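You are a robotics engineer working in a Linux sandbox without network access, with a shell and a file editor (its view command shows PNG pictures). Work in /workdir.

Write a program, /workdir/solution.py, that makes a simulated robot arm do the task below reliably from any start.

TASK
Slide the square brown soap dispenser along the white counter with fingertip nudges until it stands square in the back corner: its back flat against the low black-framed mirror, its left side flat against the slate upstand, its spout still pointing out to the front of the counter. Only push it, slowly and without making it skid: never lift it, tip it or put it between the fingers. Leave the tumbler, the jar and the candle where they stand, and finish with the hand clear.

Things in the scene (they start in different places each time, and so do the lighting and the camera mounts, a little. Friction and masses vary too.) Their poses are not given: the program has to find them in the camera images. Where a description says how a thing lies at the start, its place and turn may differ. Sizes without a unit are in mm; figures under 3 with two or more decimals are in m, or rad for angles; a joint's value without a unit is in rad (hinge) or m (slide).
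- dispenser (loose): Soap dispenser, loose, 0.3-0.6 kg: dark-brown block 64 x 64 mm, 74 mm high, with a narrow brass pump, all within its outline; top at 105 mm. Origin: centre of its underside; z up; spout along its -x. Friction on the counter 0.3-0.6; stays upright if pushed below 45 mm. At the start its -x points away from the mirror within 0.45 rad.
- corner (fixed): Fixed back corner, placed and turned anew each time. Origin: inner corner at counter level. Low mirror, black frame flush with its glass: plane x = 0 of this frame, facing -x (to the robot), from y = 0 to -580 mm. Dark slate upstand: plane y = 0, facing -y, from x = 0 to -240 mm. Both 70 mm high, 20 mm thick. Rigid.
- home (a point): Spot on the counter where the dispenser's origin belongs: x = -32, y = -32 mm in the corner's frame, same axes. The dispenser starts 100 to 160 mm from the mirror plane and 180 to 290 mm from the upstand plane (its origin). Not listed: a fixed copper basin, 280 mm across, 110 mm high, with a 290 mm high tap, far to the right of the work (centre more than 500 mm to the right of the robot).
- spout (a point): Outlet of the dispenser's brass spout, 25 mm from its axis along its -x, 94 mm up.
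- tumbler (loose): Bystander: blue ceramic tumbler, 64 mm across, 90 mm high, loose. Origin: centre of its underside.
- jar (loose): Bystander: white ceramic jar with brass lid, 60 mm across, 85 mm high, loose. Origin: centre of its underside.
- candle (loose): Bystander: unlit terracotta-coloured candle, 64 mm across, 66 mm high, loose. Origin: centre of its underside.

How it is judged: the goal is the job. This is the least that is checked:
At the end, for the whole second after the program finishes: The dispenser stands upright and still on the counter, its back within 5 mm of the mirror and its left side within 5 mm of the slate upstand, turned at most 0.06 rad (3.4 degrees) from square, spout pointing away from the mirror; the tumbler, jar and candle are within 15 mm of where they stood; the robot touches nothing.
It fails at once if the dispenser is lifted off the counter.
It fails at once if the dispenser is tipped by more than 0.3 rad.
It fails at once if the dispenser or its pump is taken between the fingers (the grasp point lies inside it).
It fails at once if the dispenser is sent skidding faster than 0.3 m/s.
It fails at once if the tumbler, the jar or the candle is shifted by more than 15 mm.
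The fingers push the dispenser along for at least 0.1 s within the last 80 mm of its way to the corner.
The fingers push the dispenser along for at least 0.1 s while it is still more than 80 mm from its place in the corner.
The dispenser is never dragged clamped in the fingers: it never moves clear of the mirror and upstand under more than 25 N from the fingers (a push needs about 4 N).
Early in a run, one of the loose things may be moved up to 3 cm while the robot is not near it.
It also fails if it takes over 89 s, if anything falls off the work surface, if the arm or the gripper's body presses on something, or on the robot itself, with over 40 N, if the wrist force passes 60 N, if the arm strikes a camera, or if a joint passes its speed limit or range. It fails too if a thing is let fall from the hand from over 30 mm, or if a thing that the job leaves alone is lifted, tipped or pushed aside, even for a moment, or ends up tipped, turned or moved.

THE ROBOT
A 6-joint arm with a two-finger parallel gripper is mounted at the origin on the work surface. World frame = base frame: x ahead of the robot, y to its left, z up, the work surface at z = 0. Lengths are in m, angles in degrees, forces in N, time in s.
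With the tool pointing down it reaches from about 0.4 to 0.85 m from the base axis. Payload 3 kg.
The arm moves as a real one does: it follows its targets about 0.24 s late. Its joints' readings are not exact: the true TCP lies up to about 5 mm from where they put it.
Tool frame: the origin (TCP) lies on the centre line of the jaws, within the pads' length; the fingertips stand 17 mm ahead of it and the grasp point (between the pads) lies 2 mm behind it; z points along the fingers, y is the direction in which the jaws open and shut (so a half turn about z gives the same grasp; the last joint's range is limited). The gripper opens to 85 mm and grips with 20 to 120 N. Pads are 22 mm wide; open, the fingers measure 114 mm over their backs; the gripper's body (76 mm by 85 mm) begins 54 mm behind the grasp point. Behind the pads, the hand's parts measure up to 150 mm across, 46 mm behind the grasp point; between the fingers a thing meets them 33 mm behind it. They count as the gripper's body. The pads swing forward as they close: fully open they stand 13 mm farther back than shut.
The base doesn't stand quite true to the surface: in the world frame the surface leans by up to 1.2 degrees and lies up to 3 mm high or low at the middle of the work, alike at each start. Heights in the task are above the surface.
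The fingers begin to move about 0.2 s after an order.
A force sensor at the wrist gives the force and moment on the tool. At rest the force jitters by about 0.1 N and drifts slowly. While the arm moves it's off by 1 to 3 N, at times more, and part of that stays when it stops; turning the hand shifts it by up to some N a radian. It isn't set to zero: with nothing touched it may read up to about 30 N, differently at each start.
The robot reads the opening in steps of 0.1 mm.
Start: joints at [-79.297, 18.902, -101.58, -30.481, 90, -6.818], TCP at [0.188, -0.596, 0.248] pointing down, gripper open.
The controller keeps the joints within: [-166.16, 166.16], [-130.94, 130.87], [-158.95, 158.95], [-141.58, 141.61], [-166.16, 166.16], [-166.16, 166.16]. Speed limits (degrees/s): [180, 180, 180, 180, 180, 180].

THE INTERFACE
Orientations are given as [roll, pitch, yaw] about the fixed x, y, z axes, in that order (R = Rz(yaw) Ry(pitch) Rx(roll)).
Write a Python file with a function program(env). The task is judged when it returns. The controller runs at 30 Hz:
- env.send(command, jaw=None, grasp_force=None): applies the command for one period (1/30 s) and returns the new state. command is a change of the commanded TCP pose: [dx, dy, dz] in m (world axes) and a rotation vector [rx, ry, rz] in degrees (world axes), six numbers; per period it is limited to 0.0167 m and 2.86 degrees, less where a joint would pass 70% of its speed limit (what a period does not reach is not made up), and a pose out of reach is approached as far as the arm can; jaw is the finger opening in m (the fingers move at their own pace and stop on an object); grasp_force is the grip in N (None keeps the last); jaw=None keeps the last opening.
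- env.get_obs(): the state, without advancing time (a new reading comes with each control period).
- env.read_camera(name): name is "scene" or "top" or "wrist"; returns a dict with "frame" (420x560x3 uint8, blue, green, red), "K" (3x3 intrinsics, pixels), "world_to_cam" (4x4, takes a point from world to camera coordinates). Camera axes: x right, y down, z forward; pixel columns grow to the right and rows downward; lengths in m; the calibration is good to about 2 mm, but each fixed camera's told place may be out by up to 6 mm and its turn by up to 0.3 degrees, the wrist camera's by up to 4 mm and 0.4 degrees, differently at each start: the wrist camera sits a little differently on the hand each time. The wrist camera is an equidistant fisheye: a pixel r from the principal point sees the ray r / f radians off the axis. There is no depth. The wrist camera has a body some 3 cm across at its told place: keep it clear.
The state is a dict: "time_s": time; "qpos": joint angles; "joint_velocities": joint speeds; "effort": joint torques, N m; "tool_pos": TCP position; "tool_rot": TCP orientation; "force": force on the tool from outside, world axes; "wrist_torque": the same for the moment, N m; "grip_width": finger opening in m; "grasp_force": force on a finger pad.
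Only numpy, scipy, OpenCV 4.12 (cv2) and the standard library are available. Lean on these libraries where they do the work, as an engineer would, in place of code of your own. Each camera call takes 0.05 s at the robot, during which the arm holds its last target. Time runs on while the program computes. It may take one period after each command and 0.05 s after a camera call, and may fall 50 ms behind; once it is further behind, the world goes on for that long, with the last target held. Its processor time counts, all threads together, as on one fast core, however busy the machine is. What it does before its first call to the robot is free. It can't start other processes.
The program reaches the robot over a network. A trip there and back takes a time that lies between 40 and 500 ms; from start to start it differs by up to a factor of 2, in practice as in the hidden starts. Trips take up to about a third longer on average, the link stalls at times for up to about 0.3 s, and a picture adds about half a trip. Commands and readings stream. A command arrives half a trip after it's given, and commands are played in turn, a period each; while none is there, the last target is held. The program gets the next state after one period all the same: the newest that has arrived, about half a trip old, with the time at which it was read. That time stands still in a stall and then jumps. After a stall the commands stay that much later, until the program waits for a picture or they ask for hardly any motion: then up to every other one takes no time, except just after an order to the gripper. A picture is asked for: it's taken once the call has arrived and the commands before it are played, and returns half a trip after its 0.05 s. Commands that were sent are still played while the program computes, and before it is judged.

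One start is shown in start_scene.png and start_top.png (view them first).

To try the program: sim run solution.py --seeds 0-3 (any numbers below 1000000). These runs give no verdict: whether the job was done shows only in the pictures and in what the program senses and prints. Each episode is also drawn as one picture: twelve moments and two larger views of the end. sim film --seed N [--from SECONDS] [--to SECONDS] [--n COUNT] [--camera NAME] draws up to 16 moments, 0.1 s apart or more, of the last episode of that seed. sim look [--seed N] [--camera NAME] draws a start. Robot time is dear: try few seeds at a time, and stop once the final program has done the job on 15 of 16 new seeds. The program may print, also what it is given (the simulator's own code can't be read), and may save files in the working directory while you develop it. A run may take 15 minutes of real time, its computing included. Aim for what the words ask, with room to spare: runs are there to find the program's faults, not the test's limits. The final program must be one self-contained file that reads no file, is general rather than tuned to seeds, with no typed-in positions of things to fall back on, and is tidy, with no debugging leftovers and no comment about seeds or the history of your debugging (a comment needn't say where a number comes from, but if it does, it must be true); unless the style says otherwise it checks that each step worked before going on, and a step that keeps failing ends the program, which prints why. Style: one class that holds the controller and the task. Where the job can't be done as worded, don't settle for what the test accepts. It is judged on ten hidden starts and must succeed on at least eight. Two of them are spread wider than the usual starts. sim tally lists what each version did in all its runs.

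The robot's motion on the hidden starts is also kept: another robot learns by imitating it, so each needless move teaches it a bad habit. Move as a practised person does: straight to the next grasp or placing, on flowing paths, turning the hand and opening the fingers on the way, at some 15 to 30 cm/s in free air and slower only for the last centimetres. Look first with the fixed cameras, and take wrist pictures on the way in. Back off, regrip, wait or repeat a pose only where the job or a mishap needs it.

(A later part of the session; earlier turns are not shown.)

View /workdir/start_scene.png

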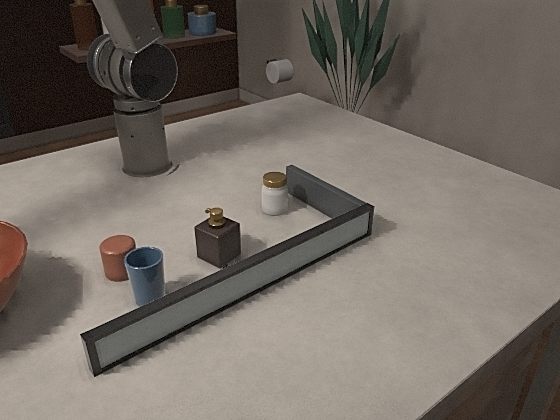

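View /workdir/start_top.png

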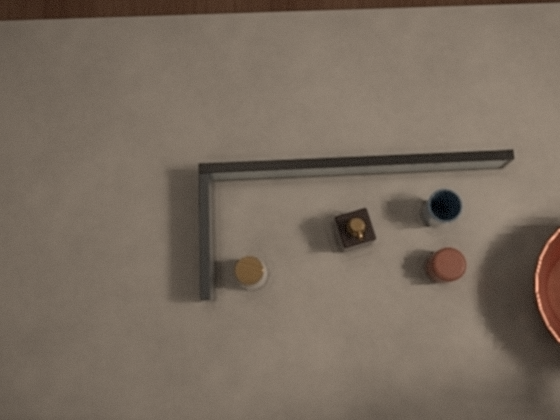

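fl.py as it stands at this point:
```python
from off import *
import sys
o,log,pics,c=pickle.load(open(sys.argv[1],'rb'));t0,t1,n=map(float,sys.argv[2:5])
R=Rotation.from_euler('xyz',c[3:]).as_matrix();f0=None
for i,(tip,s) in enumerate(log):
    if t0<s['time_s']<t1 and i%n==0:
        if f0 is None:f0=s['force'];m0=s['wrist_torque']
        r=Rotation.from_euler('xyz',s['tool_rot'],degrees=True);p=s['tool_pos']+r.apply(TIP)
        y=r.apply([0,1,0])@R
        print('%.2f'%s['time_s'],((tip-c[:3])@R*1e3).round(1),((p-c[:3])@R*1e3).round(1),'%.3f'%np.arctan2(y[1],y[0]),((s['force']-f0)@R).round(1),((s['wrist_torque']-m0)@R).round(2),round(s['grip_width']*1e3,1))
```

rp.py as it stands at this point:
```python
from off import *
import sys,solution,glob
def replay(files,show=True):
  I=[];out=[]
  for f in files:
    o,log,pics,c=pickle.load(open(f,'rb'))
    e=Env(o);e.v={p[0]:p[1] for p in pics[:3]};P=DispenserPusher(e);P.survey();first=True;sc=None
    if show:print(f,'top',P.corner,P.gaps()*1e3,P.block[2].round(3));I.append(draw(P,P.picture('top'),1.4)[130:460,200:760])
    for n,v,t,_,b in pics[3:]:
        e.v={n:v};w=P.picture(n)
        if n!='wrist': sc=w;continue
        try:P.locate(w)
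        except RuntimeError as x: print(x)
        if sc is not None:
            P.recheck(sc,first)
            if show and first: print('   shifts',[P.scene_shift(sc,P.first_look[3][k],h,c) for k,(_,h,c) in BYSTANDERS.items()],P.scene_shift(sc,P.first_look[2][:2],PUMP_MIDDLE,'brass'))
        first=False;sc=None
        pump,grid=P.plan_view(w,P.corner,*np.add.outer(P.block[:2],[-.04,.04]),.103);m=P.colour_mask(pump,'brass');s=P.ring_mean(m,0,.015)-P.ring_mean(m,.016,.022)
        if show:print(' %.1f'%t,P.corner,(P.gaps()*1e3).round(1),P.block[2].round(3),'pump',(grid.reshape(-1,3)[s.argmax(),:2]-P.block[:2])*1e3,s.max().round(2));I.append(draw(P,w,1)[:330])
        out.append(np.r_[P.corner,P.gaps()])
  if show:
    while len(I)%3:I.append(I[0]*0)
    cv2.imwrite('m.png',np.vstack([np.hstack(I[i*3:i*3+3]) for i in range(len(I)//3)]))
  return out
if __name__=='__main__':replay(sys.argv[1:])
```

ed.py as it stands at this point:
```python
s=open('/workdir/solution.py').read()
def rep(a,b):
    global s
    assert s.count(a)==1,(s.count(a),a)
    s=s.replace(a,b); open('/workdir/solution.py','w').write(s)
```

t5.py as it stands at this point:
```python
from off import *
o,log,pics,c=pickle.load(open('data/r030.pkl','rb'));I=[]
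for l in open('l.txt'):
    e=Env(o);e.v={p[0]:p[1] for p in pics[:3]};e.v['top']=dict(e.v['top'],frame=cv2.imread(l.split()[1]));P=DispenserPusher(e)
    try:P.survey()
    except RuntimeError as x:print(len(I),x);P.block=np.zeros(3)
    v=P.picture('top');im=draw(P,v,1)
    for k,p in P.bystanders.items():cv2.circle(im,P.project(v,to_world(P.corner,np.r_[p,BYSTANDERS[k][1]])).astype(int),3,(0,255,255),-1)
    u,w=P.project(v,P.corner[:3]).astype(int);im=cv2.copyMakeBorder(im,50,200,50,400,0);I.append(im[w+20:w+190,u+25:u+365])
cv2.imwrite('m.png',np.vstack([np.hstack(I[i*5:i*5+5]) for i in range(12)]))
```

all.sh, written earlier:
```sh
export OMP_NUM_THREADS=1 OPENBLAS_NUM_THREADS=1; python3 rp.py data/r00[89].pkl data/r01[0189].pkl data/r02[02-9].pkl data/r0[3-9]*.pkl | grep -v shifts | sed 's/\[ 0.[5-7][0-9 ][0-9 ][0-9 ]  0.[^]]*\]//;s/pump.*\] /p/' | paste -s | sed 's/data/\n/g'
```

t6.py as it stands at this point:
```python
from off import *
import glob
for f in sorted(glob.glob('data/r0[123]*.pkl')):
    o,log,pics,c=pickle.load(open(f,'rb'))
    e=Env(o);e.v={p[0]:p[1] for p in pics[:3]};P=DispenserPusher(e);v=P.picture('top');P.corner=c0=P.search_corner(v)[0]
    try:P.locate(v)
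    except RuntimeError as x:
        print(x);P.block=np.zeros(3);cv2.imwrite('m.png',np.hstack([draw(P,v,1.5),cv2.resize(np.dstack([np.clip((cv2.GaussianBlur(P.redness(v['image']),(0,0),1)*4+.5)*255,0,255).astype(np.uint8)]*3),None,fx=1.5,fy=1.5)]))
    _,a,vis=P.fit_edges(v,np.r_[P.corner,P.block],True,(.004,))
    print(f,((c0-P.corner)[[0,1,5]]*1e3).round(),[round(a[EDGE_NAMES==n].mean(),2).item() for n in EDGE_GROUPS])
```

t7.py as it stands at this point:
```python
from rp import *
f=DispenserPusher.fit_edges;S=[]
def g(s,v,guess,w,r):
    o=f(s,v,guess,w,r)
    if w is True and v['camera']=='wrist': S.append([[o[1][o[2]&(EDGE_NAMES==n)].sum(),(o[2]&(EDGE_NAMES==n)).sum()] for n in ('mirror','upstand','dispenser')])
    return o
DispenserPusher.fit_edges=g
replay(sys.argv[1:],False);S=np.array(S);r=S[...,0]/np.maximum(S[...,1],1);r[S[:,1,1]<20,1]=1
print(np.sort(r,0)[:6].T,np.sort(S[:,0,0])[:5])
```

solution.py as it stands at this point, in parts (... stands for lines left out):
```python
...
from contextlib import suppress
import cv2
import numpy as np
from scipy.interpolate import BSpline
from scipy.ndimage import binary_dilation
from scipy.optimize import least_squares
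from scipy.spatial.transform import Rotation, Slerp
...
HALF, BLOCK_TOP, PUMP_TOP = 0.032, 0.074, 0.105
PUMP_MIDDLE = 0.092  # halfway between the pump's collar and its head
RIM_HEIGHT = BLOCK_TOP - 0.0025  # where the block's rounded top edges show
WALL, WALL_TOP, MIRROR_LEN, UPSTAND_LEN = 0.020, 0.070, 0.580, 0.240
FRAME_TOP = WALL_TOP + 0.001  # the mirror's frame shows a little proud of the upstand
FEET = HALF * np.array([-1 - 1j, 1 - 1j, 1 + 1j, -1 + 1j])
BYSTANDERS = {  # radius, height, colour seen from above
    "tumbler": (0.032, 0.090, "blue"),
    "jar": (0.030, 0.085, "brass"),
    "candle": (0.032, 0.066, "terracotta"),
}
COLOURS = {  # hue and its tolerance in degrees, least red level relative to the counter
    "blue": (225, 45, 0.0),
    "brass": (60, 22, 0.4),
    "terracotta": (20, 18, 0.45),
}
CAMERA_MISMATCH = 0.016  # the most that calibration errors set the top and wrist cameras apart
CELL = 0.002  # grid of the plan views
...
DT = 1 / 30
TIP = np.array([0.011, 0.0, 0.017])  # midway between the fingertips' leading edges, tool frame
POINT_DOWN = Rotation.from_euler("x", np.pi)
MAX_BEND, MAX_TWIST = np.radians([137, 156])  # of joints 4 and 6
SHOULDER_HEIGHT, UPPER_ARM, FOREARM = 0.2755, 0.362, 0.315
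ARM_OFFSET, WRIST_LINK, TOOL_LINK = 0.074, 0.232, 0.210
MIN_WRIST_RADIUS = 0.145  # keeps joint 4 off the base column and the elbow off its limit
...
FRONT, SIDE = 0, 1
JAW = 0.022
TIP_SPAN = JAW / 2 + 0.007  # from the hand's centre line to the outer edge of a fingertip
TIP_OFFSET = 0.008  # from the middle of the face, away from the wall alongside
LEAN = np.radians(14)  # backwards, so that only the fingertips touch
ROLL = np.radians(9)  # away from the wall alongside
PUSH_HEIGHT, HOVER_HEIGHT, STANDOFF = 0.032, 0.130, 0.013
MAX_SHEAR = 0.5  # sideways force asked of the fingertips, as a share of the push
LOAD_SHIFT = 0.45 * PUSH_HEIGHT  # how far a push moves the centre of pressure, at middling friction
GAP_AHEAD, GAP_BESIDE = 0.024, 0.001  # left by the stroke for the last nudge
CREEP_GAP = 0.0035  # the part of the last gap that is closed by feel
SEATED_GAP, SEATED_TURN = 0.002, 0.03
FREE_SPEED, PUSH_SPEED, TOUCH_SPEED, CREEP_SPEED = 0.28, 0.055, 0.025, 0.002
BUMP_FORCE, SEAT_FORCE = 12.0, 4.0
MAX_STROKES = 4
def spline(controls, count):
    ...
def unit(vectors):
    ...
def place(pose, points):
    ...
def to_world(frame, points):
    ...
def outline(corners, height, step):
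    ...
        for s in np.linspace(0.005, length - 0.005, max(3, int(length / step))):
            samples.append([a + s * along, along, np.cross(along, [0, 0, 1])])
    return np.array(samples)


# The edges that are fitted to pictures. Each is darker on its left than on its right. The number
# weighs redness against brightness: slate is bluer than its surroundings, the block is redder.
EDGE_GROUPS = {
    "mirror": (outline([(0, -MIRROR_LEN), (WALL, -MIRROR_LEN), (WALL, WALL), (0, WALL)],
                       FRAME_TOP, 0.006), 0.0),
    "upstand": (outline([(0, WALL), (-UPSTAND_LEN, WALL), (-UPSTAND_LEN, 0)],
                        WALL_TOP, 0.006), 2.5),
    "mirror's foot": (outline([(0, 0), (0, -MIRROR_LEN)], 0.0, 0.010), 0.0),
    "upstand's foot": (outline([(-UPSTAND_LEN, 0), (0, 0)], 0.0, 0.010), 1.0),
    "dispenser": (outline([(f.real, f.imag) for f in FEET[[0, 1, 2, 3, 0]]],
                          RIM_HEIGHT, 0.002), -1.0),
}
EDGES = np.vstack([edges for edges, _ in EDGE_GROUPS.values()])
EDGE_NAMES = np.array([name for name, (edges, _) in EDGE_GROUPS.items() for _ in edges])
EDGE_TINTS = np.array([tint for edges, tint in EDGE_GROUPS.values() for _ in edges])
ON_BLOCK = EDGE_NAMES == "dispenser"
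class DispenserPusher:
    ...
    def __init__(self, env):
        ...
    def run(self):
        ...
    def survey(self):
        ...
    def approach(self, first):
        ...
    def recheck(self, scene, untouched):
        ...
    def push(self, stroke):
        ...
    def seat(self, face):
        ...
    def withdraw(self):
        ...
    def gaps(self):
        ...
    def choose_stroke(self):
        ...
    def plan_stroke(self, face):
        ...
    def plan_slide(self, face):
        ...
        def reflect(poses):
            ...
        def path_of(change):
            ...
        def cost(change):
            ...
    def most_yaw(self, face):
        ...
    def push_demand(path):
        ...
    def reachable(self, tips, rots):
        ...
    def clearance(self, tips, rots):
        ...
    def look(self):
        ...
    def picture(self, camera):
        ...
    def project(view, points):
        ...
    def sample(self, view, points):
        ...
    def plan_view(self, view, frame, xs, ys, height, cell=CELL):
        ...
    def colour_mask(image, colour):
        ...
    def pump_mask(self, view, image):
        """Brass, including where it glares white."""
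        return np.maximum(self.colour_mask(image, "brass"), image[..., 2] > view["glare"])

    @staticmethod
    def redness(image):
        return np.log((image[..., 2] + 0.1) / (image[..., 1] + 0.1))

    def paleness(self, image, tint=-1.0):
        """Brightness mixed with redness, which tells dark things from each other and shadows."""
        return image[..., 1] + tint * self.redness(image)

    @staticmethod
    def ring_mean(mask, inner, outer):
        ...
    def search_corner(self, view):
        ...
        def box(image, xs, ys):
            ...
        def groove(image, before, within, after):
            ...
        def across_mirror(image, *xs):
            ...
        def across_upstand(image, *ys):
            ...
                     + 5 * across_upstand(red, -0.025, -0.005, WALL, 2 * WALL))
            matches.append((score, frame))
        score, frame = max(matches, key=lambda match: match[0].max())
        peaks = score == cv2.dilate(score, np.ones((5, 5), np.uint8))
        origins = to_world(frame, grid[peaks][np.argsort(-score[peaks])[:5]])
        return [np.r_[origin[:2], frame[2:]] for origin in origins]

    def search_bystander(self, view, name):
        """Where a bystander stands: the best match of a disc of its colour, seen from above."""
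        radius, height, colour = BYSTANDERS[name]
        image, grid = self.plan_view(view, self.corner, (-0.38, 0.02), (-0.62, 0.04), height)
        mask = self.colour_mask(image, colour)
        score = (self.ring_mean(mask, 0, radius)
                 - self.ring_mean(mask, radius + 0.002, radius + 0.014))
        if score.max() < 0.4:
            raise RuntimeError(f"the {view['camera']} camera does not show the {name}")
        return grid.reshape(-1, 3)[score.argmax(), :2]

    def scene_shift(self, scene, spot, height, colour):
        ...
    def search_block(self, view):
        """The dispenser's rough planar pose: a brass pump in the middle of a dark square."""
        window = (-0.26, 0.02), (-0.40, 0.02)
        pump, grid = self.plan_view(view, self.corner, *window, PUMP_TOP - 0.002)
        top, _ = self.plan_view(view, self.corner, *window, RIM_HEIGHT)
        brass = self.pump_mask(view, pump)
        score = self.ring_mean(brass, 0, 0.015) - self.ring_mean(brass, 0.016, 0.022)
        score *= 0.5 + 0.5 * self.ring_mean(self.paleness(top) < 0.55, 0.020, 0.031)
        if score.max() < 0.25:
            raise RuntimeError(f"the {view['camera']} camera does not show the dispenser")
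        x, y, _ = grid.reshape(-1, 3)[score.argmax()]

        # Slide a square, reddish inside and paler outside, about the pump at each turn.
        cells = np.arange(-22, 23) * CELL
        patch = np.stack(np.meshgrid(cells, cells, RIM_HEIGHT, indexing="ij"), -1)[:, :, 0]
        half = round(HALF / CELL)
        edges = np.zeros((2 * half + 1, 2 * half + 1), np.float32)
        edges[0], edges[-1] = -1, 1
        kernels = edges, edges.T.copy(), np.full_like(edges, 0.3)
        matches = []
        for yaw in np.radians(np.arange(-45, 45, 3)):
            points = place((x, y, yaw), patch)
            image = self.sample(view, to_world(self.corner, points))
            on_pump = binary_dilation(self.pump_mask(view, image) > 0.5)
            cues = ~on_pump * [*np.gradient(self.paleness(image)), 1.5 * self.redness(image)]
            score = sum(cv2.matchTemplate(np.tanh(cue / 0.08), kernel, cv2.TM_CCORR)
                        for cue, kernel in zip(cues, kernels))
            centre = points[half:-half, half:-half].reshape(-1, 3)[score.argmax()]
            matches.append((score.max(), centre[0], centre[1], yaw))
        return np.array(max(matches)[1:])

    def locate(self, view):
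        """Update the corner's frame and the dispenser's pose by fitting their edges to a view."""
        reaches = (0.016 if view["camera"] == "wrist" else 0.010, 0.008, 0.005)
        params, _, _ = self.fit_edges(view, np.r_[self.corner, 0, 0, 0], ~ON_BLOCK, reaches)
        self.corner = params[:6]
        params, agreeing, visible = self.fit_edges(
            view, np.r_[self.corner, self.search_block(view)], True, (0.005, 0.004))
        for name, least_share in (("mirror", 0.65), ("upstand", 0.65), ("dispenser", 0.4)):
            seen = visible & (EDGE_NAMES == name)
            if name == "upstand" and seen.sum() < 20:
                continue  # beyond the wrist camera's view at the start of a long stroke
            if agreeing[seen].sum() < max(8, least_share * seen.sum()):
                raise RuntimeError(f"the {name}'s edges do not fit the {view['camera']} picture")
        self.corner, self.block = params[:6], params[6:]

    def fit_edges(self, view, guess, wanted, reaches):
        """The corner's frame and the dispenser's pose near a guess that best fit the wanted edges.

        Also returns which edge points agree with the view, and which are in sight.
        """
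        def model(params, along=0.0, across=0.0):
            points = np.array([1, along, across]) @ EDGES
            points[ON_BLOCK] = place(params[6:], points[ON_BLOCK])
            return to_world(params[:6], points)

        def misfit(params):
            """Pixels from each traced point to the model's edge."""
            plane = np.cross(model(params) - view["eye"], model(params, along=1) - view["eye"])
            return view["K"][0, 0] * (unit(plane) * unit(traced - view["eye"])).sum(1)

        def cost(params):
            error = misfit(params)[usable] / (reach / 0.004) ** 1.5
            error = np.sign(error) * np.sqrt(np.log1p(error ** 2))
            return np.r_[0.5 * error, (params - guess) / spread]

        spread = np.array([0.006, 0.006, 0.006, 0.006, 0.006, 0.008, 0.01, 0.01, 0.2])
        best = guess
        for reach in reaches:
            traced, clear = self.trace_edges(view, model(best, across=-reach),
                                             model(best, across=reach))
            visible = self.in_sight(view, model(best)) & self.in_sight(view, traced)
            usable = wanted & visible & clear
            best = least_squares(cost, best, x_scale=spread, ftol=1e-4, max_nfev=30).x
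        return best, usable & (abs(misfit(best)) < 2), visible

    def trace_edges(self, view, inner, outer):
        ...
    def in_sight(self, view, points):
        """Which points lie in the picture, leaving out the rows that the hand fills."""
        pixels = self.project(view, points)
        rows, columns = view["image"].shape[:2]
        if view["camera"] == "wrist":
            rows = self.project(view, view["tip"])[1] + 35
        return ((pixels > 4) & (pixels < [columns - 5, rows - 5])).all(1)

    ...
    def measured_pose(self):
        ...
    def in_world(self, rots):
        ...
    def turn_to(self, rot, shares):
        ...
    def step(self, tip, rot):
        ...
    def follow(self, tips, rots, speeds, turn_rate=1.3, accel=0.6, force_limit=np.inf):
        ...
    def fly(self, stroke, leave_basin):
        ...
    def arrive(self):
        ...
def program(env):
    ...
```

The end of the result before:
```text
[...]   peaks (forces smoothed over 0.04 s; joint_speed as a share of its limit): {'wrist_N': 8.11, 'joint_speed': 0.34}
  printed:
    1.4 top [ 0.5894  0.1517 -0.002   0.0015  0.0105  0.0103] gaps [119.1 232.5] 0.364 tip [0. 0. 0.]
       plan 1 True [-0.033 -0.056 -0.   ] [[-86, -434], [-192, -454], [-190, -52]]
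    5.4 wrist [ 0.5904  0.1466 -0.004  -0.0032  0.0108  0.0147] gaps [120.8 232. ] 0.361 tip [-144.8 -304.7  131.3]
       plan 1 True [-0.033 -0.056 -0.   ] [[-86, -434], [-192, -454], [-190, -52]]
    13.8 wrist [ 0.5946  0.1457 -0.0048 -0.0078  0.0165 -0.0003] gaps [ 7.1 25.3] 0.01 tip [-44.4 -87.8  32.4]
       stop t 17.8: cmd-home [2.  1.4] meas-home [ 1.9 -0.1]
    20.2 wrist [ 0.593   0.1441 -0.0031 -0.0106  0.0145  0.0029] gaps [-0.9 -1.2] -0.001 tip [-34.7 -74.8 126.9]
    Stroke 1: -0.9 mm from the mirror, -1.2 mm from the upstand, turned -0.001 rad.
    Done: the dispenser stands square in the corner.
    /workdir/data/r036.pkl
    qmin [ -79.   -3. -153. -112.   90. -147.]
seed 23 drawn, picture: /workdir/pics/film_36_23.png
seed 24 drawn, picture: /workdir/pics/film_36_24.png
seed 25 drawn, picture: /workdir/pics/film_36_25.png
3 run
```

```bash
cd /workdir; python3 fl.py data/r034.pkl 12 14 4; python3 - <<'E'
from rp import *
f=DispenserPusher.fit_edges
def g(s,v,guess,*a):
    r=f(s,v,guess,*a);print('      ',guess,'->',r[0],[x.sum().item() for x in np.split(r[1][ON_BLOCK],4)]);global V,P;V,P=v,s;return r
DispenserPusher.fit_edges=g
replay(['data/r034.pkl'])
cv2.imwrite('m.png',np.hstack([draw(P,V,1.6),cv2.resize(np.dstack([np.clip((P.redness(V['image'])*4+.5)*255,0,255).astype(np.uint8)]*3),None,fx=1.6,fy=1.6)]))
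E
```

View /workdir/m.png

```text
12.22 [-43.3 -90.1  32.5] [-43.4 -90.6  33.1] -0.000 [0. 0. 0.] [0. 0. 0.] 22.0
12.35 [-43.  -89.5  32.5] [-43.4 -90.6  33.1] -0.000 [ 0.1  0.  -0.3] [-0.01 -0.01 -0.02] 22.0
12.51 [-42.4 -88.5  32.6] [-43.3 -90.5  33.1] -0.000 [-0.1  0.  -0. ] [-0.02 -0.01 -0.01] 22.0
12.64 [-41.4 -86.7  32.6] [-43.1 -90.2  33.3] 0.000 [ 0.2 -0.3 -0.1] [ 0. -0. -0.] 22.0
12.78 [-39.9 -84.3  32.7] [-42.7 -89.6  33.4] 0.001 [-0.2 -0.4  0.9] [ 0.05 -0.01 -0.02] 22.0
12.78 [-38.3 -81.4  32.7] [-42.7 -89.6  33.4] 0.001 [-0.1 -0.6  1.4] [ 0.04 -0.05 -0.02] 22.0
13.04 [-36.6 -78.6  32.8] [-41.3 -86.9  33.2] 0.002 [-0.7  0.2  0.7] [ 0.05 -0.02  0.  ] 22.0
13.18 [-35.  -75.7  32.9] [-40.7 -85.6  33.2] 0.001 [-0.6 -0.1  0.6] [ 0.05  0.   -0.  ] 22.0
13.28 [-33.3 -72.9  32.9] [-40.1 -84.5  33.2] 0.001 [-0.3 -0.6  0.6] [0.02 0.01 0.01] 22.0
13.43 [-31.8 -70.3  33. ] [-38.8 -82.3  33.2] -0.000 [-7.7 -9.4  2.6] [-1.52  1.22  0.12] 22.0
13.53 [-32.  -70.9  33. ] [-37.8 -82.2  32.8] -0.002 [-14.6 -17.6   7.8] [-2.6   2.42  0.31] 22.0
13.68 [-33.  -73.3  33. ] [-36.1 -81.9  32.3] -0.004 [-24.7 -30.8  13. ] [-4.72  4.11  0.48] 22.0
       [ 0.674   0.1549  0.      0.      0.     -0.0524  0.      0.      0.    ] -> [ 0.6736  0.1623  0.0018 -0.0023  0.0041 -0.0562  0.      0.      0.    ] [0, 0, 0, 0]
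       [ 0.6736  0.1623  0.0018 -0.0023  0.0041 -0.0562 -0.1156 -0.2531 -0.1571] -> [ 0.6742  0.1637 -0.0005 -0.002   0.0093 -0.0561 -0.1163 -0.2554 -0.1458] [32, 32, 32, 32]
data/r034.pkl top [ 0.6742  0.1637 -0.0005 -0.002   0.0093 -0.0561] [ 84.2851 223.3982] -0.146
       [ 0.6742  0.1637 -0.0005 -0.002   0.0093 -0.0561  0.      0.      0.    ] -> [ 0.6746  0.1637 -0.0031 -0.0043  0.0088 -0.0505  0.      0.      0.    ] [0, 0, 0, 0]
       [ 0.6746  0.1637 -0.0031 -0.0043  0.0088 -0.0505 -0.118  -0.256  -0.1571] -> [ 0.6741  0.164  -0.0032 -0.0057  0.0087 -0.0496 -0.1173 -0.2554 -0.1481] [32, 32, 32, 32]
   shifts [array([0., 0.]), array([0., 0.]), array([0., 0.])] [0. 0.]
 5.0 [ 0.6741  0.164  -0.0032 -0.0057  0.0087 -0.0496] [ 85.3 223.4] -0.148 pump [0. 0.] 0.72
       [ 0.6741  0.164  -0.0032 -0.0057  0.0087 -0.0496  0.      0.      0.    ] -> [ 0.6737  0.1654 -0.0008 -0.0059  0.0089 -0.0499  0.      0.      0.    ] [0, 0, 0, 0]
       [ 0.6737  0.1654 -0.0008 -0.0059  0.0089 -0.0499 -0.046  -0.06    0.    ] -> [ 0.6767  0.1663 -0.0038 -0.0061  0.0089 -0.0491 -0.0479 -0.0604 -0.0098] [20, 0, 29, 3]
 12.0 [ 0.6767  0.1663 -0.0038 -0.0061  0.0089 -0.0491] [15.9 28.4] -0.01 pump [12.  0.] 0.68
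```

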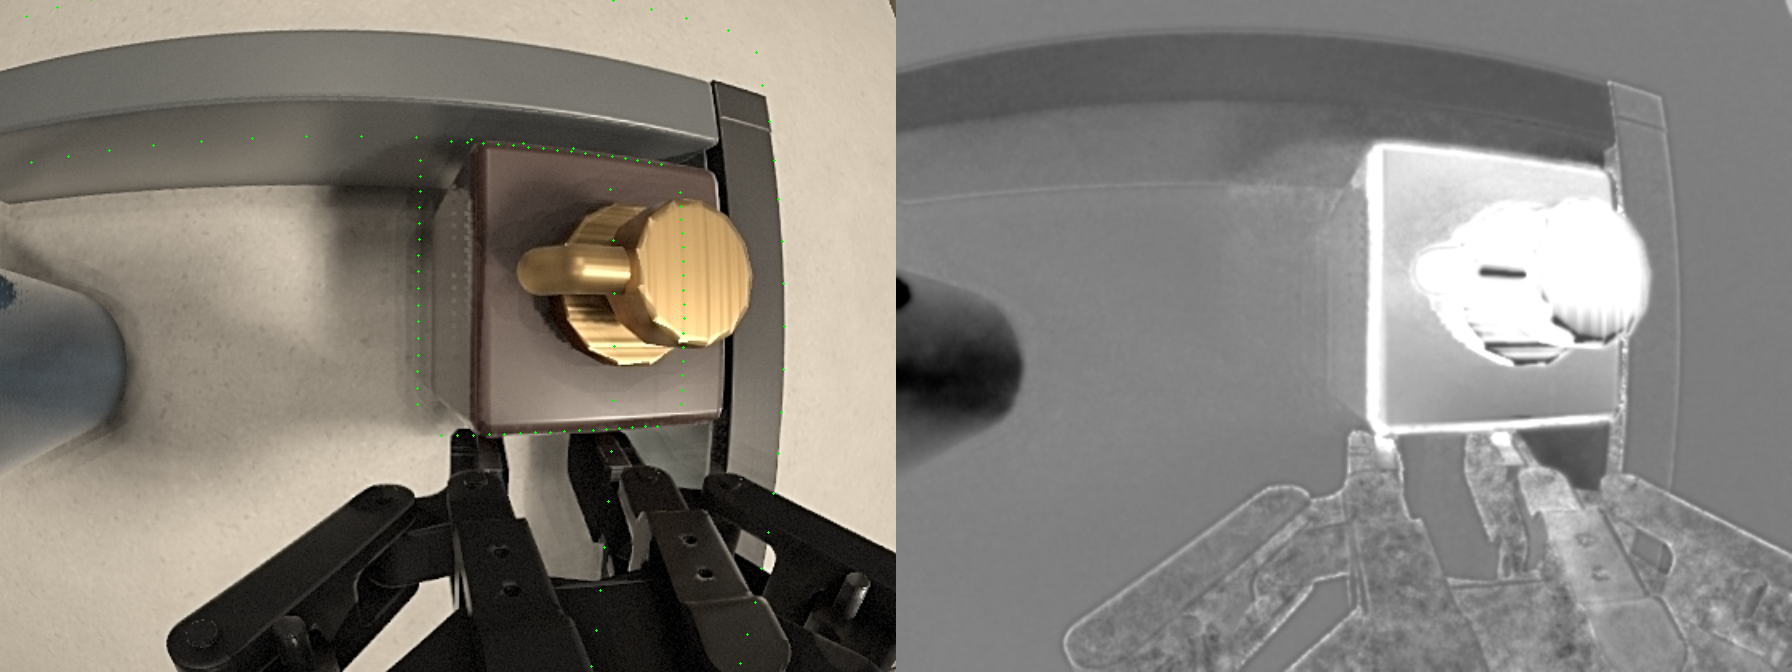

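```bash
cd /workdir; python3 - <<'E'
import ed
from ed import rep
def between(a,b): 
    s=ed.s; i=s.index(a); return s[i:s.index(b,i)]
rep(between("EDGE_GROUPS = {","\n\nclass "),'''RIM = outline([(f.real, f.imag) for f in FEET[[0, 1, 2, 3, 0]]], RIM_HEIGHT, 0.002)
EDGE_GROUPS = [
    ("mirror", outline([(WALL, -MIRROR_LEN), (WALL, WALL)], FRAME_TOP, 0.006), 0.0),
    ("mirror's ends", outline([(0, -MIRROR_LEN), (WALL, -MIRROR_LEN)], FRAME_TOP, 0.001), 0.0),
    ("mirror's ends", outline([(WALL, WALL), (0, WALL)], FRAME_TOP, 0.002), 0.0),
    ("mirror's foot", outline([(0, 0), (0, -MIRROR_LEN)], 0.0, 0.010), 0.0),
    ("upstand", outline([(0, WALL), (-UPSTAND_LEN, WALL), (-UPSTAND_LEN, 0)], WALL_TOP, 0.006), 3.0),
    ("upstand", outline([(-UPSTAND_LEN, 0), (0, 0)], 0.0, 0.008), 1.0),
    ("dispenser's sides", RIM[RIM[:, 2, 0] == 0], BLOCK_TINT),
    ("dispenser's front and back", RIM[RIM[:, 2, 0] != 0], BLOCK_TINT),
]
EDGES = np.vstack([edges for _, edges, _ in EDGE_GROUPS])
EDGE_NAMES = np.array([name for name, edges, _ in EDGE_GROUPS for _ in edges])
EDGE_TINTS = np.array([tint for _, edges, tint in EDGE_GROUPS for _ in edges])
ON_BLOCK = np.char.startswith(EDGE_NAMES, "dispenser")
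''')
rep("RIM = outline","BLOCK_TINT = -3.0\nRIM = outline")
rep("image, tint=-1.0)","image, tint=BLOCK_TINT)")
rep("self.paleness(top) < 0.55","self.paleness(top) < 0.5")
rep("np.tanh(cue / 0.08)","np.tanh(cue / 0.1)")
rep("1.5 * self.redness","2 * self.redness")
rep(between("        reaches = (0.016 if","    def fit_edges"),'''        least_shares = {"mirror": 0.65, "dispenser's sides": 0.3, "dispenser's front and back": 0.3}
        if view["camera"] == "top":
            least_shares["mirror's ends"] = 0.5
        # At the start of a long stroke the upstand lies beyond the wrist camera's view.
        if view["camera"] == "top" or np.hypot(*(view["tip"] - self.corner[:3])[:2]) < 0.2:
            least_shares["upstand"] = 0.35
            self.corner = self.search_upstand(view)
        self.corner = self.fit_edges(
            view, np.r_[self.corner, 0, 0, 0], ~ON_BLOCK, (0.012, 0.007, 0.005))[0][:6]
        params, agreeing, visible = self.fit_edges(
            view, np.r_[self.corner, self.search_block(view)], True, (0.005, 0.004))
        for name, least_share in least_shares.items():
            seen = visible & (EDGE_NAMES == name)
            if agreeing[seen].sum() < max(7, least_share * seen.sum()):
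                raise RuntimeError(f"the {view['camera']} picture does not fit the {name}")
        self.corner, self.block = params[:6], params[6:]

''')
rep('''    def search_bystander''','''    def search_upstand(self, view):
        """The corner's frame, slid along the mirror to where the edges across it show best."""
        across = ~ON_BLOCK & (EDGES[:, 2, 1] != 0)
        shifts = np.outer(np.arange(-30, 31), [0, 0.001, 0])
        points = to_world(self.corner, EDGES[across, :1] + shifts)
        pale = self.paleness(self.sample(view, points), EDGE_TINTS[across, None])
        rise = cv2.filter2D(pale, -1, np.sign([np.arange(-4, 5)]) / 4) * EDGES[across, 2, 1:2]
        score = (np.tanh(rise / 0.15) * self.in_sight(view, points)).sum(0)
        return np.r_[to_world(self.corner, shifts[score.argmax()]), self.corner[3:]]

    def search_bystander''')
rep("rows - 5])).all(1)","rows - 5])).all(-1)")
E
sed -i 's/for n in EDGE_GROUPS/for n in dict.fromkeys(EDGE_NAMES)/' t6.py; python3 t6.py | cut -c1-100|tail -19; python3 t5.py; cp m.png n.png; sh all.sh 
sed -i "s/('mirror','upstand','dispenser')/('mirror','upstand',\"dispenser's sides\",\"dispenser's front and back\")/; s/;r\[S.*//; s/v\['camera'\]=='wrist':/v['camera']=='wrist' and s.gaps()[1]>-9 and o[0][7]>-.1:/" t7.py; echo; python3 t7.py data/r00[689].pkl data/r01[0189].pkl data/r02[02-9].pkl data/r03*.pkl
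```

```text
data/r018.pkl [ 3.  1. -3.] [1.0, 1.0, 1.0, 1.0, 1.0, 1.0]
data/r019.pkl [ 3.  7. 11.] [1.0, 1.0, 1.0, 1.0, 1.0, 1.0]
data/r020.pkl [ 3. -3. -9.] [1.0, 1.0, 1.0, 1.0, 1.0, 0.97]
data/r021.pkl [ 10.   1. -10.] [1.0, 1.0, 1.0, 0.95, 1.0, 0.91]
data/r022.pkl [-0.  1.  6.] [1.0, 1.0, 1.0, 0.84, 1.0, 0.98]
data/r023.pkl [0. 5. 6.] [1.0, 1.0, 1.0, 1.0, 1.0, 1.0]
data/r024.pkl [ 10.   1. -10.] [1.0, 1.0, 1.0, 0.95, 1.0, 0.91]
data/r025.pkl [ 3. -3. -9.] [1.0, 1.0, 1.0, 1.0, 1.0, 0.97]
data/r026.pkl [2. 8. 4.] [1.0, 1.0, 1.0, 0.95, 1.0, 1.0]
data/r027.pkl [3. 5. 8.] [1.0, 1.0, 1.0, 1.0, 1.0, 1.0]
data/r028.pkl [ 1. -0. 10.] [1.0, 1.0, 1.0, 1.0, 1.0, 1.0]
data/r029.pkl [-2.  2.  7.] [1.0, 1.0, 1.0, 1.0, 1.0, 0.98]
data/r030.pkl [ 1.  3. 13.] [1.0, 1.0, 1.0, 0.93, 1.0, 1.0]
data/r031.pkl [  6.   4. -10.] [1.0, 1.0, 1.0, 0.86, 1.0, 0.88]
data/r032.pkl [3. 3. 1.] [1.0, 1.0, 1.0, 0.88, 1.0, 1.0]
data/r033.pkl [ 7.  2. -2.] [1.0, 1.0, 1.0, 1.0, 1.0, 1.0]
data/r034.pkl [2. 8. 5.] [1.0, 1.0, 1.0, 0.95, 1.0, 1.0]
data/r035.pkl [ 1.  3. 13.] [1.0, 1.0, 1.0, 0.9, 0.97, 1.0]
data/r036.pkl [  6.   4. -10.] [1.0, 1.0, 0.96, 0.86, 1.0, 0.91]
19 the top camera does not show the corner and the dispenser
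43 the top camera does not show the corner and the dispenser

/r008.pkl top  [ 94.5861 153.7262] -0.459	 5.0  [ 95.6 153.7] -0.456 p0.78	 10.9  [ 9.6 24.9] 0.005 p0.69	 16.1  [ 0.2 -1.4] 0.003 p0.82	
/r009.pkl top  [ 83.1791 244.6806] 0.004	 5.0  [ 84.6 244.7] 0.011 p0.79	 12.3  [ 8.3 26.9] -0.0 p0.7	 17.3  [-0.6 -1.4] 0.005 p0.78	
/r010.pkl top  [110.5819 184.8321] -0.312	 5.6  [111.9 184.8] -0.326 p0.77	 12.6  [ 8.4 21.1] 0.004 p0.71	 18.4  [-0.7 -2. ] -0.0 p0.79	
/r011.pkl top  [ 93.9923 254.9386] 0.037	 4.8  [ 94.9 254.9] 0.027 p0.78	 12.5  [ 9.2 13.7] 0.011 p0.68	 15.0  [ 8.6 12.4] 0.008 p0.78	 17.6  [ 8.8 12.6] 0.006 p0.86	 20.3  [ 8.8 12.6] 0.005 p0.86	 27.2  [ 0.2 12.9] -0.004 p0.88	 29.6  [ 0.6 13.2] -0.002 p0.78	 32.5  [ 0.7 13.7] 0.003 p0.68	 37.6  [-0.6 -1.3] 0.002 p0.79	
/r018.pkl top  [ 79.1985 205.7992] -0.2	 5.0  [ 81.1 205.8] -0.21 p0.81	 11.4  [10.6 25.3] 0.002 p0.45	 17.1  [-0.4 -1.2] -0.003 p0.76	
/r019.pkl top  [ 74.5073 196.9863] -0.008	 4.8  [ 76.5 195. ] -0.033 p0.78	 11.2  [11.  22.8] 0.006 p0.71	 16.7  [ 0.8 -1.2] -0.006 p0.84	
/r020.pkl top  [125.1571 147.3472] -0.23	 5.8  [126.2 147.3] -0.249 p0.78	 12.6  [9.3 1. ] -0.01 p0.71	 19.9  [ 4.  -1.3] -0.004 p0.79	 22.4  [ 3.8 -1.4] -0.008 p0.85	 25.1  [ 3.6 -1.2] -0.006 p0.81	 31.6  [-0.4 -1.7] -0.003 p0.87	
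/r022.pkl top  [124.9849 209.0178] -0.386	 5.0  [126.5 209. ] -0.398 p0.75	 12.0  [ 7.5 26.1] 0.006 p0.69	 17.8  [-0.4 -1.7] 0.002 p0.81	
/r023.pkl top  [120.6447 204.3486] -0.222	 5.6  [122.7 202.3] -0.225 p0.75	 12.9  [ 9.6 25.4] 0.003 p0.68	 19.5  [ 0.6 -1.3] 0.006 p0.83	
/r024.pkl top  [ 86.0645 243.7661] 0.306	 5.1  [ 88.4 243.8] 0.301 p0.76	 12.7  [ 5.1 24.1] 0.008 p0.67	 18.4  [ 1.  -1.1] 0.002 p0.82	
/r025.pkl top  [125.1571 147.3472] -0.23	 5.8  [126.1 147.3] -0.249 p0.79	 12.6  [6.1 1.3] -0.004 p0.73	 19.7  [ 0.4 -1.8] -0.002 p0.81	
/r026.pkl top  [ 83.8732 205.9313] -0.143	 4.8  [ 85.5 205.9] -0.146 p0.72	 11.7  [34.6  6.1] 0.011 p0.7	 15.9  [26.8 -0.6] -0.0 p0.75	
/r027.pkl top  [ 85.1391 207.2967] -0.214	 4.9  [ 86.5 207.3] -0.22 p0.77	 11.5  [ 5.7 25.4] 0.008 p0.7	 17.2  [ 0.6 -0.3] 0.008 p0.82	
/r028.pkl top  [124.4264 196.1573] -0.408	 4.7  [125.1 196.2] -0.412 p0.79	 11.6  [ 4.7 25.6] 0.002 p0.49	 17.8  [-1.  -1.5] 0.001 p0.79	
/r029.pkl top  [ 69.9586 183.2595] 0.16	 5.7  [ 71.3 183.3] 0.146 p0.67	the wrist picture does not fit the upstand	 12.7  [ 71.3 183.3] 0.146 p0.0	 19.0  [-0.7 -1.4] 0.001 p0.39	
/r030.pkl top  [ 82.1166 167.0999] -0.075	 4.7  [ 84.  167.1] -0.093 p0.75	 11.0  [ 4.9 20.3] -0.001 p0.73	
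/r031.pkl top  [119.1662 231.9619] 0.363	 5.1  [121.7 232. ] 0.366 p0.73	 14.4  [22.3 -1. ] 0.002 p0.66	
/r032.pkl top  [109.2183 153.4236] -0.295	 5.2  [110.9 153.4] -0.297 p0.8	 11.6  [ 7.7 24.3] 0.001 p0.61	 16.9  [-0.2 -0.8] -0.001 p0.8	
/r033.pkl top  [ 93.4752 238.3061] -0.146	 4.7  [ 94.8 238.3] -0.154 p0.76	 11.9  [ 6.5 26.4] 0.006 p0.72	 18.3  [ 0.9 -1.2] 0.001 p0.83	
/r034.pkl top  [ 83.8263 206.2592] -0.147	 5.0  [ 85.4 206.3] -0.147 p0.72	 12.0  [4.8 8.9] 0.003 p0.69	
/r035.pkl top  [ 82.1607 167.2353] -0.079	 5.1  [ 83.7 167.2] -0.091 p0.76	 11.3  [ 5.5 20.8] 0.005 p0.74	 17.4  [-0.5 -1.7] 0.0 p0.78	
/r036.pkl top  [119.2948 232.0378] 0.367	 5.3  [121.3 232. ] 0.361 p0.78	 13.7  [ 7.2 25.5] 0.01 p0.68	 20.1  [-0.8 -1. ] -0.001 p0.77

the wrist picture does not fit the upstand
[[0.9048 0.9048 0.9048 0.9048 0.9048 0.9048]
 [0.2564 0.4359 0.5385 0.5385 0.5397 0.5397]
 [0.7031 0.75   0.8125 0.8594 0.875  0.8906]
 [0.4844 0.4844 0.5    0.5156 0.5312 0.5312]] [16 17 17 17 17]
```

```bash
cd /workdir; python3 - <<'E'
from ed import rep
rep('''WALL_TOP, 0.006), 3.0),''','''WALL_TOP, 0.006), 7),''')
rep('''        score = (np.tanh(rise / 0.15) * self.in_sight(view, points)).sum(0)
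''','''        visible = self.in_sight(view, points)
        score = (np.tanh(rise / 0.3) * visible).sum(0) / (visible.sum(0) + 5)
''')
E
python3 t5.py; cp m.png n.png; sh all.sh | sed 's/p0\.[0-9]*//g'; echo;python3 t7.py data/r00[689].pkl data/r01[0189].pkl data/r02[02-9].pkl data/r03*.pkl
cat > t8.py <<'E'
# every wrist view again, from a corner estimate that is off by up to 8 mm in x, 22 mm in y and 4 mm in z
from rp import *
f=DispenserPusher.locate;r=np.random.default_rng(1);N=[0,0]
def g(s,v):
    f(s,v)
    if v['camera']!='wrist' or s.gaps()[1]>60:return
    c,b=s.corner,s.block
    for i in range(4):
        d=r.uniform(-1,1,6)*[.008,.022,.004,.008,.008,.012];s.corner=c+d;N[0]+=1
        try:
            f(s,v);e=(s.block-b)[:2]*1e3
            if abs(e).max()>1.5:print('  off',e.round(1),(d*1e3).round(),b);N[1]+=1
        except RuntimeError as x:print('  ',x,(d*1e3).round(),b)
    s.corner,s.block=c,b
DispenserPusher.locate=g
replay(sys.argv[1:],False);print(N)
E
OMP_NUM_THREADS=1 python3 t8.py data/r00[89].pkl data/r01[0189].pkl data/r02[02-9].pkl data/r03*.pkl
```

```text
43 the top camera does not show the corner and the dispenser

/r008.pkl top  [ 94.5796 153.8302] -0.462	 5.0  [ 95.6 153.8] -0.456 	 10.9  [ 9.6 24.9] 0.005 	 16.1  [ 0.3 -1.4] 0.004 	
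/r009.pkl top  [ 83.1647 244.7688] 0.003	 5.0  [ 84.5 244.8] 0.011 	 12.3  [ 8.3 27. ] -0.0 	 17.3  [-0.6 -1.4] 0.004 	
/r010.pkl top  [110.3964 184.7631] -0.313	 5.6  [111.8 184.8] -0.327 	 12.6  [ 8.4 21.1] 0.004 	 18.4  [-0.7 -2. ] -0.0 	
/r011.pkl top  [ 93.959  254.9881] 0.037	 4.8  [ 94.9 255. ] 0.027 	 12.5  [ 9.2 13.7] 0.011 	 15.0  [ 8.6 12.3] 0.009 	 17.6  [ 8.8 12.6] 0.007 	 20.3  [ 8.8 12.6] 0.005 	 27.2  [ 0.2 13. ] -0.004 	 29.6  [ 0.6 13.2] -0.001 	 32.5  [ 0.7 13.7] 0.002 	 37.6  [-0.6 -1.3] 0.002 	
/r018.pkl top  [ 79.1792 205.954 ] -0.198	 5.0  [ 81.1 206. ] -0.21 	 11.4  [10.6 25.3] 0.003 	 17.1  [-0.4 -1.2] -0.004 	
/r019.pkl top  [ 74.5634 196.7825] -0.009	 4.8  [ 76.5 194.8] -0.034 	 11.2  [11.  22.8] 0.006 	 16.7  [ 0.8 -1.2] -0.005 	
/r020.pkl top  [125.1676 147.337 ] -0.231	 5.8  [126.2 147.3] -0.248 	 12.6  [ 9.1 19.7] -0.016 	 19.9  [ 3.9 -1.4] -0.005 	 22.4  [ 3.7 -1.4] -0.007 	 25.1  [ 3.5 -1.3] -0.005 	 31.6  [-0.4 -1.6] -0.002 	
/r022.pkl top  [124.9119 209.2819] -0.395	 5.0  [126.5 209.3] -0.398 	 12.0  [ 7.5 26.1] 0.006 	 17.8  [-0.4 -1.7] 0.003 	
/r023.pkl top  [120.7537 203.6931] -0.221	 5.6  [122.8 201.7] -0.226 	 12.9  [ 9.6 25.3] 0.003 	 19.5  [ 0.6 -1.2] 0.006 	
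/r024.pkl top  [ 86.0262 243.8715] 0.304	 5.1  [ 88.3 243.9] 0.301 	 12.7  [ 5.1 24.2] 0.009 	 18.4  [ 1.  -1.1] 0.002 	
/r025.pkl top  [125.1676 147.337 ] -0.231	 5.8  [126.1 147.3] -0.249 	 12.6  [ 6.  19.9] -0.009 	 19.7  [ 0.4 -1.7] -0.001 	
/r026.pkl top  [ 84.0917 205.0116] -0.145	 4.8  [ 85.5 205. ] -0.146 	 11.7  [34.6  6.1] 0.011 	 15.9  [26.8 -0.6] -0.0 	
/r027.pkl top  [ 85.1698 207.1205] -0.213	 4.9  [ 86.5 207.1] -0.22 	 11.5  [ 5.7 25.4] 0.008 	 17.2  [ 0.6 -0.3] 0.008 	
/r028.pkl top  [124.0225 196.3568] -0.408	 4.7  [125.  196.4] -0.412 	 11.6  [ 4.7 25.6] 0.002 	 17.8  [-1.  -1.5] -0.0 	
/r029.pkl top  [ 69.8403 183.4995] 0.161	 5.7  [ 71.2 183.5] 0.146 	the wrist picture does not fit the upstand	 12.7  [ 71.2 183.5] 0.146 	 19.0  [-0.7 -1.4] 0.001 	
/r030.pkl top  [ 82.1251 167.15  ] -0.077	 4.7  [ 84.  167.1] -0.092 	 11.0  [ 4.8 20.3] -0.002 	
/r031.pkl top  [119.5821 231.0413] 0.371	 5.1  [121.6 231. ] 0.365 	 14.4  [22.3 -1. ] 0.002 	
/r032.pkl top  [109.442  153.1702] -0.293	 5.2  [111.  153.2] -0.296 	 11.6  [ 7.6 24.3] 0.001 	 16.9  [-0.3 -0.8] -0.001 	
/r033.pkl top  [ 93.3841 238.391 ] -0.145	 4.7  [ 94.8 238.4] -0.154 	 11.9  [ 6.5 26.4] 0.006 	 18.3  [ 0.9 -1.2] 0.001 	
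/r034.pkl top  [ 83.954  205.3696] -0.149	 5.0  [ 85.5 205.4] -0.147 	 12.0  [4.8 8.8] 0.002 	
/r035.pkl top  [ 82.1536 167.3001] -0.077	 5.1  [ 83.8 167.3] -0.091 	 11.3  [ 5.4 20.8] 0.004 	 17.4  [-0.6 -1.7] 0.0 	
/r036.pkl top  [119.6465 230.9303] 0.363	 5.3  [121.4 230.9] 0.362 	 13.7  [ 7.2 25.4] 0.01 	 20.1  [-0.8 -1.1] -0.001 

the wrist picture does not fit the upstand
[[0.9048 0.9048 0.9048 0.9048 0.9048 0.9048]
 [0.3158 0.359  0.5385 0.5385 0.5405 0.5429]
 [0.7031 0.75   0.8281 0.8594 0.875  0.8906]
 [0.4844 0.5    0.5    0.5156 0.5156 0.5312]] [16 17 17 18 18]
  off [ -0.2 -17.4] [ 0. 20. -3.  7. -3. -2.] [-0.1276 -0.1907 -0.4563]
  off [-0.3 11.7] [ -5. -10.   2.  -4.  -0.  12.] [-0.1276 -0.1907 -0.4563]
  off [-0.5  3.2] [ 6. -3.  1. -8.  3. 10.] [-0.1165 -0.2748  0.0114]
  off [ -0.6 -17.4] [ 5. 17.  1. -4.  4. -7.] [-0.1165 -0.2748  0.0114]
  off [ 0.1 18.8] [  5. -19.   3.  -5.  -2.  -4.] [-0.1165 -0.2748  0.0114]
  off [ 0.3 13.1] [  3. -14.  -1.  -8.  -4.  -2.] [-0.1165 -0.2748  0.0114]
  off [ -0.1 -13. ] [ 0. 13. -2.  4.  0. -8.] [-0.1438 -0.2227 -0.3267]
  off [0.2 1.7] [-5. -5. -2.  5. -2. 11.] [-0.1438 -0.2227 -0.3267]
  off [ 0.2 -8.3] [ 2.  9.  0. -3. -2. 11.] [-0.1438 -0.2227 -0.3267]
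  off [ 0.8 13.4] [ -7. -14.   1.   1.  -5.  11.] [-0.1269 -0.2995  0.027 ]
  off [ 0.6 -1.7] [-6.  0. -3.  3. -4. -9.] [-0.1269 -0.2995  0.027 ]
  off [ 0.1 13.7] [ -7. -14.  -2.   1.  -1.  11.] [-0.1269 -0.2995  0.027 ]
  off [ -0.8 -12.3] [  7.  13.   1.   6.   7. -11.] [-0.1269 -0.2995  0.027 ]
  off [ -0.7 -13.6] [-0. 13.  1.  1.  6. -7.] [-0.1131 -0.2383 -0.21  ]
  off [-0.2  4.4] [-6. -5. -3.  1.  1. -9.] [-0.1131 -0.2383 -0.21  ]
  off [-0.8 -2.2] [ 3.  2. -1.  7.  6. -7.] [-0.1131 -0.2383 -0.21  ]
  off [  0.2 -17.9] [-5. 18. -3.  4. -3. -3.] [-0.1131 -0.2383 -0.21  ]
  off [0.2 8.4] [ -7.  -8.  -2.   4.  -2. -10.] [-0.1085 -0.2281 -0.034 ]
  off [-0.3  7.6] [-2. -8.  2. -3.  3.  1.] [-0.1085 -0.2281 -0.034 ]
  off [ -0.1 -10.2] [ 6. 10. -1. -0. -0.  9.] [-0.1085 -0.2281 -0.034 ]
  off [-0.1  3.6] [-6. -3.  0. -1.  2. -0.] [-0.1085 -0.2281 -0.034 ]
  off [ -0.8 -16.6] [ 6. 18.  1.  8.  4.  8.] [-0.1582 -0.184  -0.2484]
  off [-0.6 -8. ] [-1.  8.  3. -2.  3.  6.] [-0.1585 -0.246  -0.3985]
  off [ 1.  16.1] [ -7. -16.   2.   3.  -5.   8.] [-0.1585 -0.246  -0.3985]
  off [-0.1  6.2] [ 5. -7. -1. -6. -1. -9.] [-0.1585 -0.246  -0.3985]
  off [-0.3 -5.8] [ 1.  5.  1. -7.  2.  6.] [-0.1585 -0.246  -0.3985]
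  off [ 1.1 18.2] [  4. -17.   4.   3.  -7.   8.] [-0.1548 -0.2363 -0.2259]
  off [ -0.5 -14. ] [ 8. 15. -4. -0.  1.  9.] [-0.1548 -0.2363 -0.2259]
  off [ 0.1 18.5] [  0. -19.   3.   7.  -0. -11.] [-0.1548 -0.2363 -0.2259]
  off [  0.1 -11.6] [ 5. 11.  4. -8. -1. -5.] [-0.1548 -0.2363 -0.2259]
  off [-0.6 -8.1] [-0.  8. -1.  7.  6. -5.] [-0.1203 -0.2757  0.301 ]
  off [ -0.2 -11.9] [-7. 12. -2. -3.  1. 12.] [-0.1203 -0.2757  0.301 ]
  off [0.6 1.7] [-3. -1.  1.  3. -5.  2.] [-0.1203 -0.2757  0.301 ]
  off [-0.8 -7.6] [ 1.  7. -3. -6.  8.  8.] [-0.1203 -0.2757  0.301 ]
  off [-1.  20.1] [ -4. -20.   1.   2.   8.   2.] [-0.1175 -0.2366 -0.1465]
  off [ -0.4 -18.8] [-2. 18. -4. -3.  4. -8.] [-0.1175 -0.2366 -0.1465]
  off [ -0.7 -16. ] [ -2.  15.  -1.  -4.   6. -10.] [-0.1175 -0.2366 -0.1465]
  off [ -0.5 -16.2] [ 6. 17.  0.  4.  3.  8.] [-0.1185 -0.2381 -0.2203]
  off [ 0.5 12.3] [ -4. -12.   2.   7.  -4.   2.] [-0.1185 -0.2381 -0.2203]
  off [0.3 5. ] [ 1. -6.  2. -6. -2. -2.] [-0.1185 -0.2381 -0.2203]
  off [ 0.4 -6.9] [ 7.  8.  2.  8. -4.  2.] [-0.1185 -0.2381 -0.2203]
  off [-1.   2.8] [-7. -5.  1. -8.  7.  3.] [-0.157  -0.2288 -0.4122]
  off [-0.5  1.9] [-0. -2. -3. -7.  3. 10.] [-0.157  -0.2288 -0.4122]
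  off [-0.4 22.1] [  5. -21.  -4.   0.   1.   3.] [-0.157  -0.2288 -0.4122]
  off [ -0.6 -18.3] [-3. 19.  1.  6.  7. 10.] [-0.1032 -0.2172  0.1464]
  off [-0.5 -2.7] [-0.  4.  0. -8.  7. -8.] [-0.1032 -0.2172  0.1464]
  off [ 0.1 -2.7] [  2.   7.   3.  -7.   0. -11.] [-0.1032 -0.2172  0.1464]
the wrist picture does not fit the upstand
  off [ 0.3 14.1] [ -8. -16.  -2.  -3.  -1.  -5.] [-0.116  -0.2053 -0.0925]
  off [-0.3 14.8] [ -5. -18.  -1.  -2.   4.   6.] [-0.116  -0.2053 -0.0925]
  off [-0.3 -7.1] [ 6.  8.  1.  8.  2. -3.] [-0.116  -0.2053 -0.0925]
  off [-0.5 -2.4] [-2. -0. -1. -5. -0.  4.] [-0.1536 -0.2646  0.3649]
  off [ 0.1 -5. ] [ 1. 10. -1. -8. -5. -5.] [-0.1536 -0.2646  0.3649]
  off [ 0.  -3.7] [  1.  -5.   1.  -4.  -1. -12.] [-0.1536 -0.2646  0.3649]
  off [  0.5 -14.4] [ 3. 16.  3.  6. -5. 12.] [-0.1536 -0.2646  0.3649]
  off [-0.4 13.2] [  8. -12.  -1.  -4.   2.   2.] [-0.143  -0.1897 -0.2965]
  off [-0.3 18.3] [  4. -21.  -2.   2.   1.   8.] [-0.143  -0.1897 -0.2965]
  off [ 0.4 14.2] [ -6. -19.  -1.  -7.  -2.   2.] [-0.143  -0.1897 -0.2965]
  off [  0.5 -13.5] [-6. 13. -2. -0. -4.  6.] [-0.1268 -0.2765 -0.1544]
  off [ 0.8 10.4] [ -4. -10.  -4.   6.  -7.  -4.] [-0.1268 -0.2765 -0.1544]
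  off [-0.7  6.7] [ 2. -7.  1. -2.  6. -8.] [-0.1268 -0.2765 -0.1544]
  off [-0.7 17.9] [ -8. -18.   0.   1.   5.  11.] [-0.1268 -0.2765 -0.1544]
  off [  0.6 -18.3] [ 5. 18. -3.  3. -7.  2.] [-0.1175 -0.2374 -0.1475]
  off [ 0.5 -3.1] [ 2.  4.  4.  2. -5. 10.] [-0.1175 -0.2374 -0.1475]
  off [-0.9 16.3] [  3. -15.   1.   7.   7.   8.] [-0.1158 -0.2054 -0.0911]
  off [  0.6 -20.5] [-3. 20. -2. -2. -6.  2.] [-0.1158 -0.2054 -0.0911]
  off [ 0.1 -7.1] [ 4.  8. -4.  8. -3.  6.] [-0.1158 -0.2054 -0.0911]
  off [  0.5 -12.4] [ 7. 12.  0.  1. -6. -3.] [-0.1158 -0.2054 -0.0911]
  off [  0.7 -19.8] [ 2. 19.  2. -1. -3. -8.] [-0.1534 -0.2646  0.3616]
  off [-0.2  1.8] [  0. -12.  -2.   6.   3.   1.] [-0.1534 -0.2646  0.3616]
  off [0.8 2.5] [-3.  3. -2.  7. -7.  9.] [-0.1534 -0.2646  0.3616]
[284, 70]
```

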